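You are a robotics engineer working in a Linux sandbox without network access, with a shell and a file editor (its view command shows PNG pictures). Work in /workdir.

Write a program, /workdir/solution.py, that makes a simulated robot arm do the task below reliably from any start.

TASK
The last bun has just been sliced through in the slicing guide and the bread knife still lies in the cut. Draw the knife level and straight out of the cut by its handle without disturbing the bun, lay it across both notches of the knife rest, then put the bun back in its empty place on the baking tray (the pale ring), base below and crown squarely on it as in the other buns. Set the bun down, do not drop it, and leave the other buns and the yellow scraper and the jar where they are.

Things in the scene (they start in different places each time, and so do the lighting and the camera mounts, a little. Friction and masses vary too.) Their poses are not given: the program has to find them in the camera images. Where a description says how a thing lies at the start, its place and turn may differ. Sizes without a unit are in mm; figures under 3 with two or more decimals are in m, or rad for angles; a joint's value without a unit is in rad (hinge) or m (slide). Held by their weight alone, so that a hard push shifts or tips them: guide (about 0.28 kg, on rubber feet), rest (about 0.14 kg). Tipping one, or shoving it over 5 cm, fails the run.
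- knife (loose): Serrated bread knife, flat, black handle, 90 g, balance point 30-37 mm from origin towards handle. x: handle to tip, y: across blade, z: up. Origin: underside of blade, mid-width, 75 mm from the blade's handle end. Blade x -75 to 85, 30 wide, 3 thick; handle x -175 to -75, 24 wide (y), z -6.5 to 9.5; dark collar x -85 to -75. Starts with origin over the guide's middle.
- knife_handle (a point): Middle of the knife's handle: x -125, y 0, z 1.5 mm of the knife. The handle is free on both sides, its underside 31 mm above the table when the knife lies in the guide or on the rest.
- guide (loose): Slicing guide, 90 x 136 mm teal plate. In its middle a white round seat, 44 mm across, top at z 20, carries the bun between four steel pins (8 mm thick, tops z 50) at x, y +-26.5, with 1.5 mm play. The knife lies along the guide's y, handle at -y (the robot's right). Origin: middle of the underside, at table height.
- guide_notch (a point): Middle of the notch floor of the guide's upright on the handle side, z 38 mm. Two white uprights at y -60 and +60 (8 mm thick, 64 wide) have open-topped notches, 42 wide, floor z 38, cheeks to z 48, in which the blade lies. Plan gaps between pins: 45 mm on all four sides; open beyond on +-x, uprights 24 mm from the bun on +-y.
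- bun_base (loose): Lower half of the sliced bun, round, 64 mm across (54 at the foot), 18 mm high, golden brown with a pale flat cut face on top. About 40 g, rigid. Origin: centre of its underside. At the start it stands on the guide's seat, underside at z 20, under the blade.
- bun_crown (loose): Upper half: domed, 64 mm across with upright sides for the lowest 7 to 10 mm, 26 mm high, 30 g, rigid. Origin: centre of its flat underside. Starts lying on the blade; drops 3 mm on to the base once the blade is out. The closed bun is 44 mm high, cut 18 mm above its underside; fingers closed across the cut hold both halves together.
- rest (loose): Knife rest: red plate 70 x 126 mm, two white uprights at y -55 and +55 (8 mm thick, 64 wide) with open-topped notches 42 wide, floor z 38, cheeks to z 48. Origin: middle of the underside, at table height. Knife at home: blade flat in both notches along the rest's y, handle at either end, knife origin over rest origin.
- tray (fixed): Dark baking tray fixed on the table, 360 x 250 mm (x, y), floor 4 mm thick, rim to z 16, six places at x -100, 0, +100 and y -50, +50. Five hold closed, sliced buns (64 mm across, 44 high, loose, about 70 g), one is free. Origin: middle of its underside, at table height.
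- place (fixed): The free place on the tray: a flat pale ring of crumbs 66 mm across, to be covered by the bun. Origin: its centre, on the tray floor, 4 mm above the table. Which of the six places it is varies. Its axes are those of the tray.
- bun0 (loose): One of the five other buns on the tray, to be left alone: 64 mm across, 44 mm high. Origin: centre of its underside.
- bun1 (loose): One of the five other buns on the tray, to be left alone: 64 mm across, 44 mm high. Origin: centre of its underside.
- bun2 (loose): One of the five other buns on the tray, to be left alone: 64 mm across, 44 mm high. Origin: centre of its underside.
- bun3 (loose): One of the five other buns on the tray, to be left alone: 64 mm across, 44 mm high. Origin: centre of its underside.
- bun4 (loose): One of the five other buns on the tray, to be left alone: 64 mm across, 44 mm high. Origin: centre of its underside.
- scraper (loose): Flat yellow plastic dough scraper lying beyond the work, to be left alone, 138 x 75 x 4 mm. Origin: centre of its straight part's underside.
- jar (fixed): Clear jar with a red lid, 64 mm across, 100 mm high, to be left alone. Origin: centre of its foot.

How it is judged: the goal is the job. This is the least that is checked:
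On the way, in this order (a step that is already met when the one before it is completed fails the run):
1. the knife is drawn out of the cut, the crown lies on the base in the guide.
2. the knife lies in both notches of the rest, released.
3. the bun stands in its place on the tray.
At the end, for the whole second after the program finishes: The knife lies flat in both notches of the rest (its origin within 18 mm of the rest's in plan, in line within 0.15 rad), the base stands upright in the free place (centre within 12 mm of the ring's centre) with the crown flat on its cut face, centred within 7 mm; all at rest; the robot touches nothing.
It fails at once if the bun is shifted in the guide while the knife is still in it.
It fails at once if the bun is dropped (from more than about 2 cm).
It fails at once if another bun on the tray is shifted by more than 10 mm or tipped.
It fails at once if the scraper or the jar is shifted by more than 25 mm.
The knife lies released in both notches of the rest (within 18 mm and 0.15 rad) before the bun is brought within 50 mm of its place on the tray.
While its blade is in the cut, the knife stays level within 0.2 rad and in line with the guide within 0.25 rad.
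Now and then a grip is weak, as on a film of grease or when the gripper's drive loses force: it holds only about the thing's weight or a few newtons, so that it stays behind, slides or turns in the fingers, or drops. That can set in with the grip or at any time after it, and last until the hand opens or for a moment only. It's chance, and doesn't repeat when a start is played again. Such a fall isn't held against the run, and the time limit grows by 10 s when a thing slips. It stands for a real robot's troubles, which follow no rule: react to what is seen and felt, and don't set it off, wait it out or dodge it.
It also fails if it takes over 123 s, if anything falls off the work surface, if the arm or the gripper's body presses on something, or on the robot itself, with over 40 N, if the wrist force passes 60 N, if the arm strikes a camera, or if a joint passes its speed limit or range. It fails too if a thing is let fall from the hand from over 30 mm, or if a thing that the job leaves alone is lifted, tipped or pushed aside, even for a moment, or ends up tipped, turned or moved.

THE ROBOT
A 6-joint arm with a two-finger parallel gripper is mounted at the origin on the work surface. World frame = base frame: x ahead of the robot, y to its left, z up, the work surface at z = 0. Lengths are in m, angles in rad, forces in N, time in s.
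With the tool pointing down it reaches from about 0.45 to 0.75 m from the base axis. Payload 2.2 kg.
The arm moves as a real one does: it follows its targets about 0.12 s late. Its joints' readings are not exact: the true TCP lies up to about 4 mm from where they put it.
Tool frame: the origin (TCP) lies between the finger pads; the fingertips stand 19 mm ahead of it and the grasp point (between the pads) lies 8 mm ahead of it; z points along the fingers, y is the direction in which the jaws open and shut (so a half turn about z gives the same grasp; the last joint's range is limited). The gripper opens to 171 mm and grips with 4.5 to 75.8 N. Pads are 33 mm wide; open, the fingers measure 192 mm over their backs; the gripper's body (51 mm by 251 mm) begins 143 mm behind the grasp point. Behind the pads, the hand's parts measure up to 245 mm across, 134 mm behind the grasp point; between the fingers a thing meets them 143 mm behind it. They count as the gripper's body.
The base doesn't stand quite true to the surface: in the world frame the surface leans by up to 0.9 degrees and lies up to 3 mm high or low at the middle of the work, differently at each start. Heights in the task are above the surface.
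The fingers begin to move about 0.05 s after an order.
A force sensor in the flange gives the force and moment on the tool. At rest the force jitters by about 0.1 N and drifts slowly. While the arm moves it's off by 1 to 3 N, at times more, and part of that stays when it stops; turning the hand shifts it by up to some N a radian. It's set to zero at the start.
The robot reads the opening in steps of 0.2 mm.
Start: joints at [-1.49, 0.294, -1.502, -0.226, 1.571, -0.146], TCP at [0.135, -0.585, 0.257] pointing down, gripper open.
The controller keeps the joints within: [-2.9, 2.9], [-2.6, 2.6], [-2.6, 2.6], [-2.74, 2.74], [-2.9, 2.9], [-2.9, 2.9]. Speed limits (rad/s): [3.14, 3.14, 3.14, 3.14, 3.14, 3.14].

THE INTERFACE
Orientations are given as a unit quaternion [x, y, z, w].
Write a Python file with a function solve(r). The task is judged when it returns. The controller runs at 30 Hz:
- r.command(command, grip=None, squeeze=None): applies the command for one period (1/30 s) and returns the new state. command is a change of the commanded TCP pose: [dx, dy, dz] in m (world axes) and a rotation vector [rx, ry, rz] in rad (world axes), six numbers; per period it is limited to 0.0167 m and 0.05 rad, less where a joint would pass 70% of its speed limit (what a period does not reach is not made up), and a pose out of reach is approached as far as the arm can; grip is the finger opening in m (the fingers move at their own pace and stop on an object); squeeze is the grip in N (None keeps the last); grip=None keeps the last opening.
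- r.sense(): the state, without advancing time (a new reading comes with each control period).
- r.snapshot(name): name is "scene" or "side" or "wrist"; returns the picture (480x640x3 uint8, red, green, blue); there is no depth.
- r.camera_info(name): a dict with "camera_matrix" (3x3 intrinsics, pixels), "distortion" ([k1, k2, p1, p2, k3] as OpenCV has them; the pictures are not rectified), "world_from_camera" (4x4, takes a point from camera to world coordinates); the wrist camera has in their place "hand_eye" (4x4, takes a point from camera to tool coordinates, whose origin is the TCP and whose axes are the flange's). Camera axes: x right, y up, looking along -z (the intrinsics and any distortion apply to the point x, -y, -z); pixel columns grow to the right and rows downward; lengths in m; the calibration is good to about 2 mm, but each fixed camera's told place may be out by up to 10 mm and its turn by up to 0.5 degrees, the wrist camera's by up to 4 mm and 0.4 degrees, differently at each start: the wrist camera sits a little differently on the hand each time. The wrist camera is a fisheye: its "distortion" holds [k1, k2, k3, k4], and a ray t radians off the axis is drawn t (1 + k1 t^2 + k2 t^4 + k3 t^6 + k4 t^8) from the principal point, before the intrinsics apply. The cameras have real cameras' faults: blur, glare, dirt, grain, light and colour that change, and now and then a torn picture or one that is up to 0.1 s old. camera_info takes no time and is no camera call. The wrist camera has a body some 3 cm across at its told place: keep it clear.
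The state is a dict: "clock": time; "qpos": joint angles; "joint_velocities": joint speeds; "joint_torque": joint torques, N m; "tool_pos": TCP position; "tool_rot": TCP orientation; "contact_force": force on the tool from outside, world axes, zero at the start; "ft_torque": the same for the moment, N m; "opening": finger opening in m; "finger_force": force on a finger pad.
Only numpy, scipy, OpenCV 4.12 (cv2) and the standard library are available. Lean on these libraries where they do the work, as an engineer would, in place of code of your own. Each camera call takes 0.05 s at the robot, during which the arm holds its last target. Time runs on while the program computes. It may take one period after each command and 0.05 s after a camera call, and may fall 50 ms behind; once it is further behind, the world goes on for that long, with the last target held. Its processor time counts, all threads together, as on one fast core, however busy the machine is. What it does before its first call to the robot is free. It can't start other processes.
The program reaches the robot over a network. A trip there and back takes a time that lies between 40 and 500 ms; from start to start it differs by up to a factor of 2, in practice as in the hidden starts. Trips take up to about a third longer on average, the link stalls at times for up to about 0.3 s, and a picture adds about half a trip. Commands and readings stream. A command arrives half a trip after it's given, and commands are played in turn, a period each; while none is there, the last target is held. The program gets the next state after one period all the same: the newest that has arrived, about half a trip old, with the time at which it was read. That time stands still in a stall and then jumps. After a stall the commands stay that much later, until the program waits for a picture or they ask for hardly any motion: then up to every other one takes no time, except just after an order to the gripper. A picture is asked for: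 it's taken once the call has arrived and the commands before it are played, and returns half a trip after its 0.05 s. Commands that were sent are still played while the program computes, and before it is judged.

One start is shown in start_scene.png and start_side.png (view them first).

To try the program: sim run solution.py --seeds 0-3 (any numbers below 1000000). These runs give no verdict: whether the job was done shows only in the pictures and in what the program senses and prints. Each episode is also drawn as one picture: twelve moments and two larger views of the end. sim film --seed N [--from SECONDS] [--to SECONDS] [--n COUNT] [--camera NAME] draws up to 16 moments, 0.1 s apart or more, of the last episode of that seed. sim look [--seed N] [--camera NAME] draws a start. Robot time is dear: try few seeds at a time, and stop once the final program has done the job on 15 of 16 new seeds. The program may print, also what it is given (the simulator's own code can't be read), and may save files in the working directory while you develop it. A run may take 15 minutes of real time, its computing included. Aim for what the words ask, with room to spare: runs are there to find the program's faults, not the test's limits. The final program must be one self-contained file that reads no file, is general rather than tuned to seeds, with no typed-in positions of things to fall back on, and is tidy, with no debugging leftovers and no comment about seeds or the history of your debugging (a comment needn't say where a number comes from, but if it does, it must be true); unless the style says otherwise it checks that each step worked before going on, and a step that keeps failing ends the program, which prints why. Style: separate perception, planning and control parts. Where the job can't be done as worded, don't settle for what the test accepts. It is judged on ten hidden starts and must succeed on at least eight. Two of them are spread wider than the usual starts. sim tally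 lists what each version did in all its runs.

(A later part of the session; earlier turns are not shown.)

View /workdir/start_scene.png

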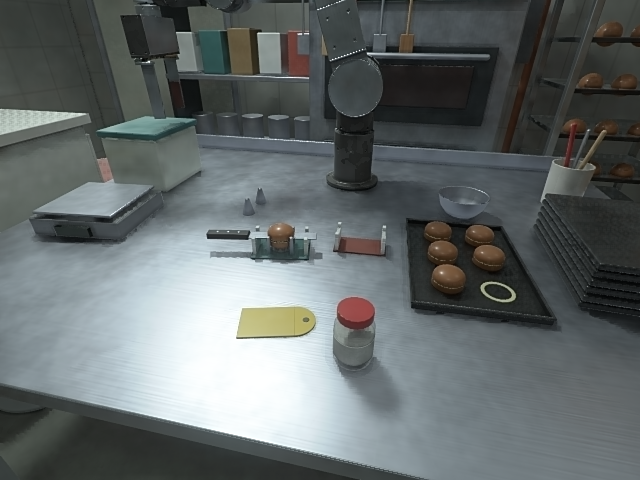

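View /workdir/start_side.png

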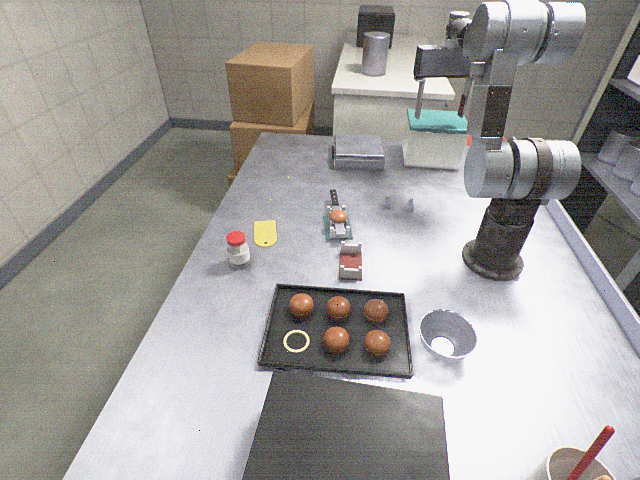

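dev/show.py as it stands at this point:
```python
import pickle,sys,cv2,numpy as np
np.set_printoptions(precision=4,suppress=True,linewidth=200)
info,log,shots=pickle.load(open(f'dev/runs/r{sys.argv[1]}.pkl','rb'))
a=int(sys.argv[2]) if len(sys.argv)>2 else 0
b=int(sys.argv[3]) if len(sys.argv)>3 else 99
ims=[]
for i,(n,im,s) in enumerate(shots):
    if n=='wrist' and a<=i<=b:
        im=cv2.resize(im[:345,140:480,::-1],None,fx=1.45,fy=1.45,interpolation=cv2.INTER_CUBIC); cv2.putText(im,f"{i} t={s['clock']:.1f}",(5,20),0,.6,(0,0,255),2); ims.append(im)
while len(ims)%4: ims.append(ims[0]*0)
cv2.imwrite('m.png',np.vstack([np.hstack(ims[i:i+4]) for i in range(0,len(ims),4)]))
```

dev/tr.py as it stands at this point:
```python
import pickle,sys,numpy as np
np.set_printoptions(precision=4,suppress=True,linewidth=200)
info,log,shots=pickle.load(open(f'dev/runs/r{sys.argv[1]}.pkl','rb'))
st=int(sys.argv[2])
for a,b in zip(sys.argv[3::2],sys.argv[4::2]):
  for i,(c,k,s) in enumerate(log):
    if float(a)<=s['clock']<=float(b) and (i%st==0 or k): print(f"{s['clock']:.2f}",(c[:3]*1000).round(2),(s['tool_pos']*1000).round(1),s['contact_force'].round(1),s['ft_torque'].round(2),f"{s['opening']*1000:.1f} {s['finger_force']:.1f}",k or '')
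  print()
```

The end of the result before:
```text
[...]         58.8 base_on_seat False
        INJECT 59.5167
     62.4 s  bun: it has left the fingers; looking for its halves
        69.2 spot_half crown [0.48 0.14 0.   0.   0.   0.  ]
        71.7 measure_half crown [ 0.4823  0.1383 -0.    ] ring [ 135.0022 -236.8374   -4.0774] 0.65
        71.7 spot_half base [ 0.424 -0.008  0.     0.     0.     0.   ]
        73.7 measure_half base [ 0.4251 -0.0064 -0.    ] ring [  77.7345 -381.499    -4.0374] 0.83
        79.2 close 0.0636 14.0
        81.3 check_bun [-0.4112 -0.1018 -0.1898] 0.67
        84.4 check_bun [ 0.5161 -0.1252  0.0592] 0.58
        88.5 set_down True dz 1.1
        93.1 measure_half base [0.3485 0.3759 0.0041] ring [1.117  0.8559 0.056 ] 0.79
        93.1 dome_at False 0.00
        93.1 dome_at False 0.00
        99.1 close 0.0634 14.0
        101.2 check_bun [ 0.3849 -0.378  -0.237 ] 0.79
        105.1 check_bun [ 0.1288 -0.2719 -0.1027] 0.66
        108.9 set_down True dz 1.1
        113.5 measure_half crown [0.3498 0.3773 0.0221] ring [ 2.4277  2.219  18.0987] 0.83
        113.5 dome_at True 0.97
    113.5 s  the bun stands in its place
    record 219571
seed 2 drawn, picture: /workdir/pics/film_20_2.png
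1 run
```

```bash
cd /workdir; python3 dev/show.py 219571 7 24; cp m.png m2.png;  python3 dev/show.py 217640 8 19; python3 dev/tr.py 219571 3 37.3 38.6 44 48.5 | cut -c1-130
```

View /workdir/m.png

View /workdir/m2.png

```text
37.33 [0. 0. 0.] [ 368.7 -428.6   17.5] [-3.2  3.3  0.2] [-0.01 -0.02  0.03] 43.9 0.0 
37.42 [0. 0. 0.] [ 368.7 -428.7   17.5] [-3.3  3.5  0.2] [-0.02 -0.03  0.02] 37.1 0.0 
37.52 [0. 0. 0.] [ 368.7 -428.6   17.5] [-2.9  3.1  0.5] [-0.02 -0.04  0.04] 25.1 0.0 
37.62 [0. 0. 0.] [ 368.7 -428.6   17.5] [-2.9  2.6  0.8] [-0.03 -0.06  0.02] 23.8 45.0 
37.73 [0. 0. 0.] [ 368.7 -428.6   17.5] [-3.6  3.3  0.4] [-0.02 -0.05  0.02] 23.8 45.0 
37.81 [0. 0. 0.] [ 368.7 -428.6   17.5] [-3.3  3.3  1. ] [ 0.02 -0.03  0.03] 23.8 45.0 
37.92 [-0.   -0.    0.07] [ 368.7 -428.6   17.4] [-3.1  2.6  1.9] [ 0.03 -0.02  0.04] 23.8 45.0 
38.02 [-0.   -0.01  0.68] [ 368.7 -428.6   17.4] [-3.3  2.7  2.2] [ 0.02 -0.03  0.03] 23.8 45.0 
38.12 [-0.   -0.01  1.81] [ 368.7 -428.6   17.4] [-3.3  2.8  2.2] [ 0.03 -0.04  0.04] 23.8 45.0 
38.23 [-0.01 -0.02  2.81] [ 368.7 -428.6   17.4] [-3.2  2.9  2.6] [ 0.02 -0.04  0.03] 23.8 45.0 
38.32 [-0.01 -0.02  3.2 ] [ 368.7 -428.6   17.4] [-3.5  3.   2.6] [ 0.01 -0.06  0.03] 23.8 45.0 
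38.42 [-0.01 -0.02  3.21] [ 368.7 -428.6   17.4] [-2.9  2.7  2.6] [-0.03 -0.07  0.01] 23.8 45.0 
38.52 [-0.01 -0.02  3.21] [ 368.  -427.8   17.4] [-2.8  2.9 -0.8] [-0.14 -0.05  0.01] 23.8 45.0 

44.00 [ 0.    0.01 -1.11] [ 578.6 -245.    90.2] [-3.5  1.5 -0.1] [-0.12 -0.05  0.02] 23.9 10.0 
44.10 [ 0.    0.   -0.31] [ 577.8 -244.6   83.2] [-3.1  2.3 -0.6] [-0.11  0.    0.02] 23.9 10.0 
44.20 [ 0.    0.   -0.01] [ 577.2 -244.2   74.9] [-3.3  1.9 -1. ] [-0.12 -0.01  0.02] 23.9 10.0 
44.30 [0. 0. 0.] [ 577.1 -244.2   67.2] [-3.9  2.5 -0.6] [-0.13 -0.03  0.02] 23.9 10.0 
44.39 [0. 0. 0.] [ 577.  -244.1   61.2] [-4.2  3.1 -1.2] [-0.12 -0.03  0.02] 23.9 10.0 
44.49 [0. 0. 0.] [ 576.9 -244.    56.9] [-3.7  2.  -0.9] [-0.12 -0.03  0.02] 23.9 10.0 
44.60 [0. 0. 0.] [ 577.5 -244.1   55.9] [-3.8  3.  -0.2] [0.1  0.   0.07] 23.9 10.0 
44.69 [0. 0. 0.] [ 577.9 -244.3   56.3] [-3.7  2.9  0.1] [ 0.04 -0.02  0.05] 23.9 10.0 
44.80 [0. 0. 0.] [ 577.8 -244.3   56.2] [-3.8  3.   0.2] [ 0.03 -0.03  0.03] 23.9 10.0 
44.89 [-0. -0.  0.] [ 577.8 -244.3   56.2] [-4.2  2.9  0.4] [-0.   -0.06  0.01] 23.9 10.0 
45.00 [ 0.    0.   -0.12] [ 577.8 -244.3   56.2] [-3.8  2.8  0.1] [ 0.01 -0.06 -0.  ] 23.9 10.0 
45.10 [ 0.    0.   -0.12] [ 577.7 -244.3   56.1] [-3.9  3.   0.4] [ 0.04 -0.11 -0.01] 23.9 10.0 
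45.18 [ 0.    0.   -0.12] [ 577.7 -244.3   56.1] [-3.7  2.5  0.3] [ 0.06 -0.12 -0.02] 23.9 10.0 
45.30 [ 0.    0.   -0.12] [ 577.7 -244.3   56. ] [-3.6  2.7  0.7] [ 0.08 -0.14 -0.04] 23.9 10.0 
45.39 [ 0.    0.   -0.12] [ 577.7 -244.3   56. ] [-3.6  3.1  0.5] [ 0.1  -0.15 -0.04] 23.9 10.0 
45.50 [ 0.    0.   -0.12] [ 577.5 -244.3   55.5] [-4.1  2.3  0.2] [ 0.12 -0.09 -0.01] 23.9 10.0 
45.59 [ 0.    0.   -0.12] [ 577.5 -244.3   55.1] [-3.2  2.   0.4] [ 0.12 -0.1  -0.02] 23.9 10.0 
45.69 [ 0.    0.   -0.12] [ 577.5 -244.3   54.7] [-3.6  1.9  0.7] [ 0.08 -0.1  -0.02] 23.9 10.0 
45.80 [ 0.    0.   -0.12] [ 577.5 -244.2   54.4] [-3.7  2.   0.5] [ 0.08 -0.08  0.  ] 23.9 10.0 
45.90 [ 0.    0.   -0.12] [ 577.5 -244.2   54. ] [-3.8  1.7  0.9] [ 0.08 -0.09 -0.  ] 23.9 10.0 
46.00 [ 0.    0.   -0.12] [ 577.5 -244.2   53.6] [-3.4  2.1  0.8] [ 0.07 -0.08 -0.01] 23.9 10.0 
46.09 [ 0.    0.   -0.12] [ 577.5 -244.2   53.3] [-3.3  1.7  0.5] [ 0.09 -0.07 -0.  ] 23.9 10.0 
46.19 [ 0.    0.   -0.12] [ 577.5 -244.2   53. ] [-3.3  2.   0.5] [ 0.08 -0.07  0.01] 23.9 10.0 
46.30 [ 0.    0.   -0.12] [ 577.5 -244.2   52.6] [-3.   1.6  0.1] [ 0.07 -0.06  0.  ] 23.9 10.0 
46.40 [ 0.    0.   -0.12] [ 577.5 -244.2   52.3] [-3.6  2.3  0.7] [ 0.07 -0.07  0.01] 23.9 10.0 
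46.50 [ 0.    0.   -0.12] [ 577.5 -244.2   51.9] [-2.6  2.4  0.8] [ 0.09 -0.08  0.  ] 23.9 10.0 
46.60 [ 0.    0.   -0.12] [ 577.5 -244.2   51.6] [-3.2  2.3  0.1] [ 0.07 -0.06  0.02] 23.9 10.0 
46.69 [ 0.    0.   -0.12] [ 577.5 -244.2   51.2] [-3.3  2.6  0. ] [ 0.06 -0.06  0.01] 23.9 10.0 
46.80 [ 0.    0.   -0.12] [ 577.5 -244.2   50.9] [-3.4  2.3  0.3] [ 0.07 -0.06  0.02] 23.9 10.0 
46.90 [ 0.    0.   -0.12] [ 577.5 -244.2   50.5] [-2.8  2.1  0.6] [ 0.07 -0.06  0.  ] 23.9 10.0 
47.00 [ 0.    0.   -0.12] [ 577.5 -244.2   50.2] [-3.   1.5  0.6] [ 0.07 -0.06  0.01] 23.9 10.0 
47.10 [0. 0. 0.] [ 577.5 -244.2   49.8] [-3.5  2.1  0.1] [ 0.06 -0.07  0.01] 23.9 10.0 
47.19 [0. 0. 0.] [ 577.5 -244.1   49.5] [-3.6  1.6 -0. ] [ 0.07 -0.07  0.01] 23.9 10.0 
47.30 [0. 0. 0.] [ 577.5 -244.1   49.1] [-3.7  2.1  0.4] [ 0.08 -0.06  0.  ] 23.9 10.0 
47.38 [0. 0. 0.] [ 577.5 -244.1   48.8] [-3.4  1.4  0.7] [ 0.08 -0.07  0.01] 23.9 10.0 
47.50 [0. 0. 0.] [ 577.5 -244.1   48.4] [-3.7  1.8  1. ] [ 0.09 -0.06  0.02] 23.9 10.0 
47.59 [0. 0. 0.] [ 577.6 -244.1   48.3] [-4.   1.4  1.4] [0.12 0.01 0.04] 23.9 10.0 
47.70 [0. 0. 0.] [ 577.6 -244.1   48.3] [-3.9  2.3  1.1] [0.14 0.   0.05] 23.9 10.0 
47.79 [0. 0. 0.] [ 577.6 -244.1   48.3] [-3.9  1.7  1.2] [0.15 0.02 0.05] 23.9 10.0 
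47.90 [0. 0. 0.] [ 577.6 -244.1   48.3] [-4.   1.9  1.5] [0.15 0.01 0.06] 23.9 10.0 
47.97 [0. 0. 0.] [ 577.6 -244.1   48.3] [-3.6  2.   1.3] [0.14 0.01 0.05] 23.9 10.0 {'grip': 0.038}
48.00 [0. 0. 0.] [ 577.6 -244.1   48.3] [-3.8  1.8  1.2] [0.15 0.02 0.04] 23.9 10.0 
48.10 [0. 0. 0.] [ 577.6 -244.1   48.3] [-3.7  1.8  1.5] [0.15 0.02 0.06] 23.9 10.0 
48.20 [0. 0. 0.] [ 577.6 -244.1   48.3] [-3.8  1.9  1. ] [0.15 0.03 0.06] 23.9 10.0 
48.29 [0. 0. 0.] [ 577.6 -244.1   48.3] [-3.6  2.1  1.4] [0.15 0.03 0.06] 23.9 10.0 
48.38 [0. 0. 0.] [ 577.6 -244.1   48.3] [-3.4  2.1  0.9] [ 0.05 -0.05  0.01] 24.1 0.0 
48.50 [0. 0. 0.] [ 577.2 -243.9   47.9] [-3.   1.9  0.6] [-0.01 -0.03  0.01] 34.4 0.0
```

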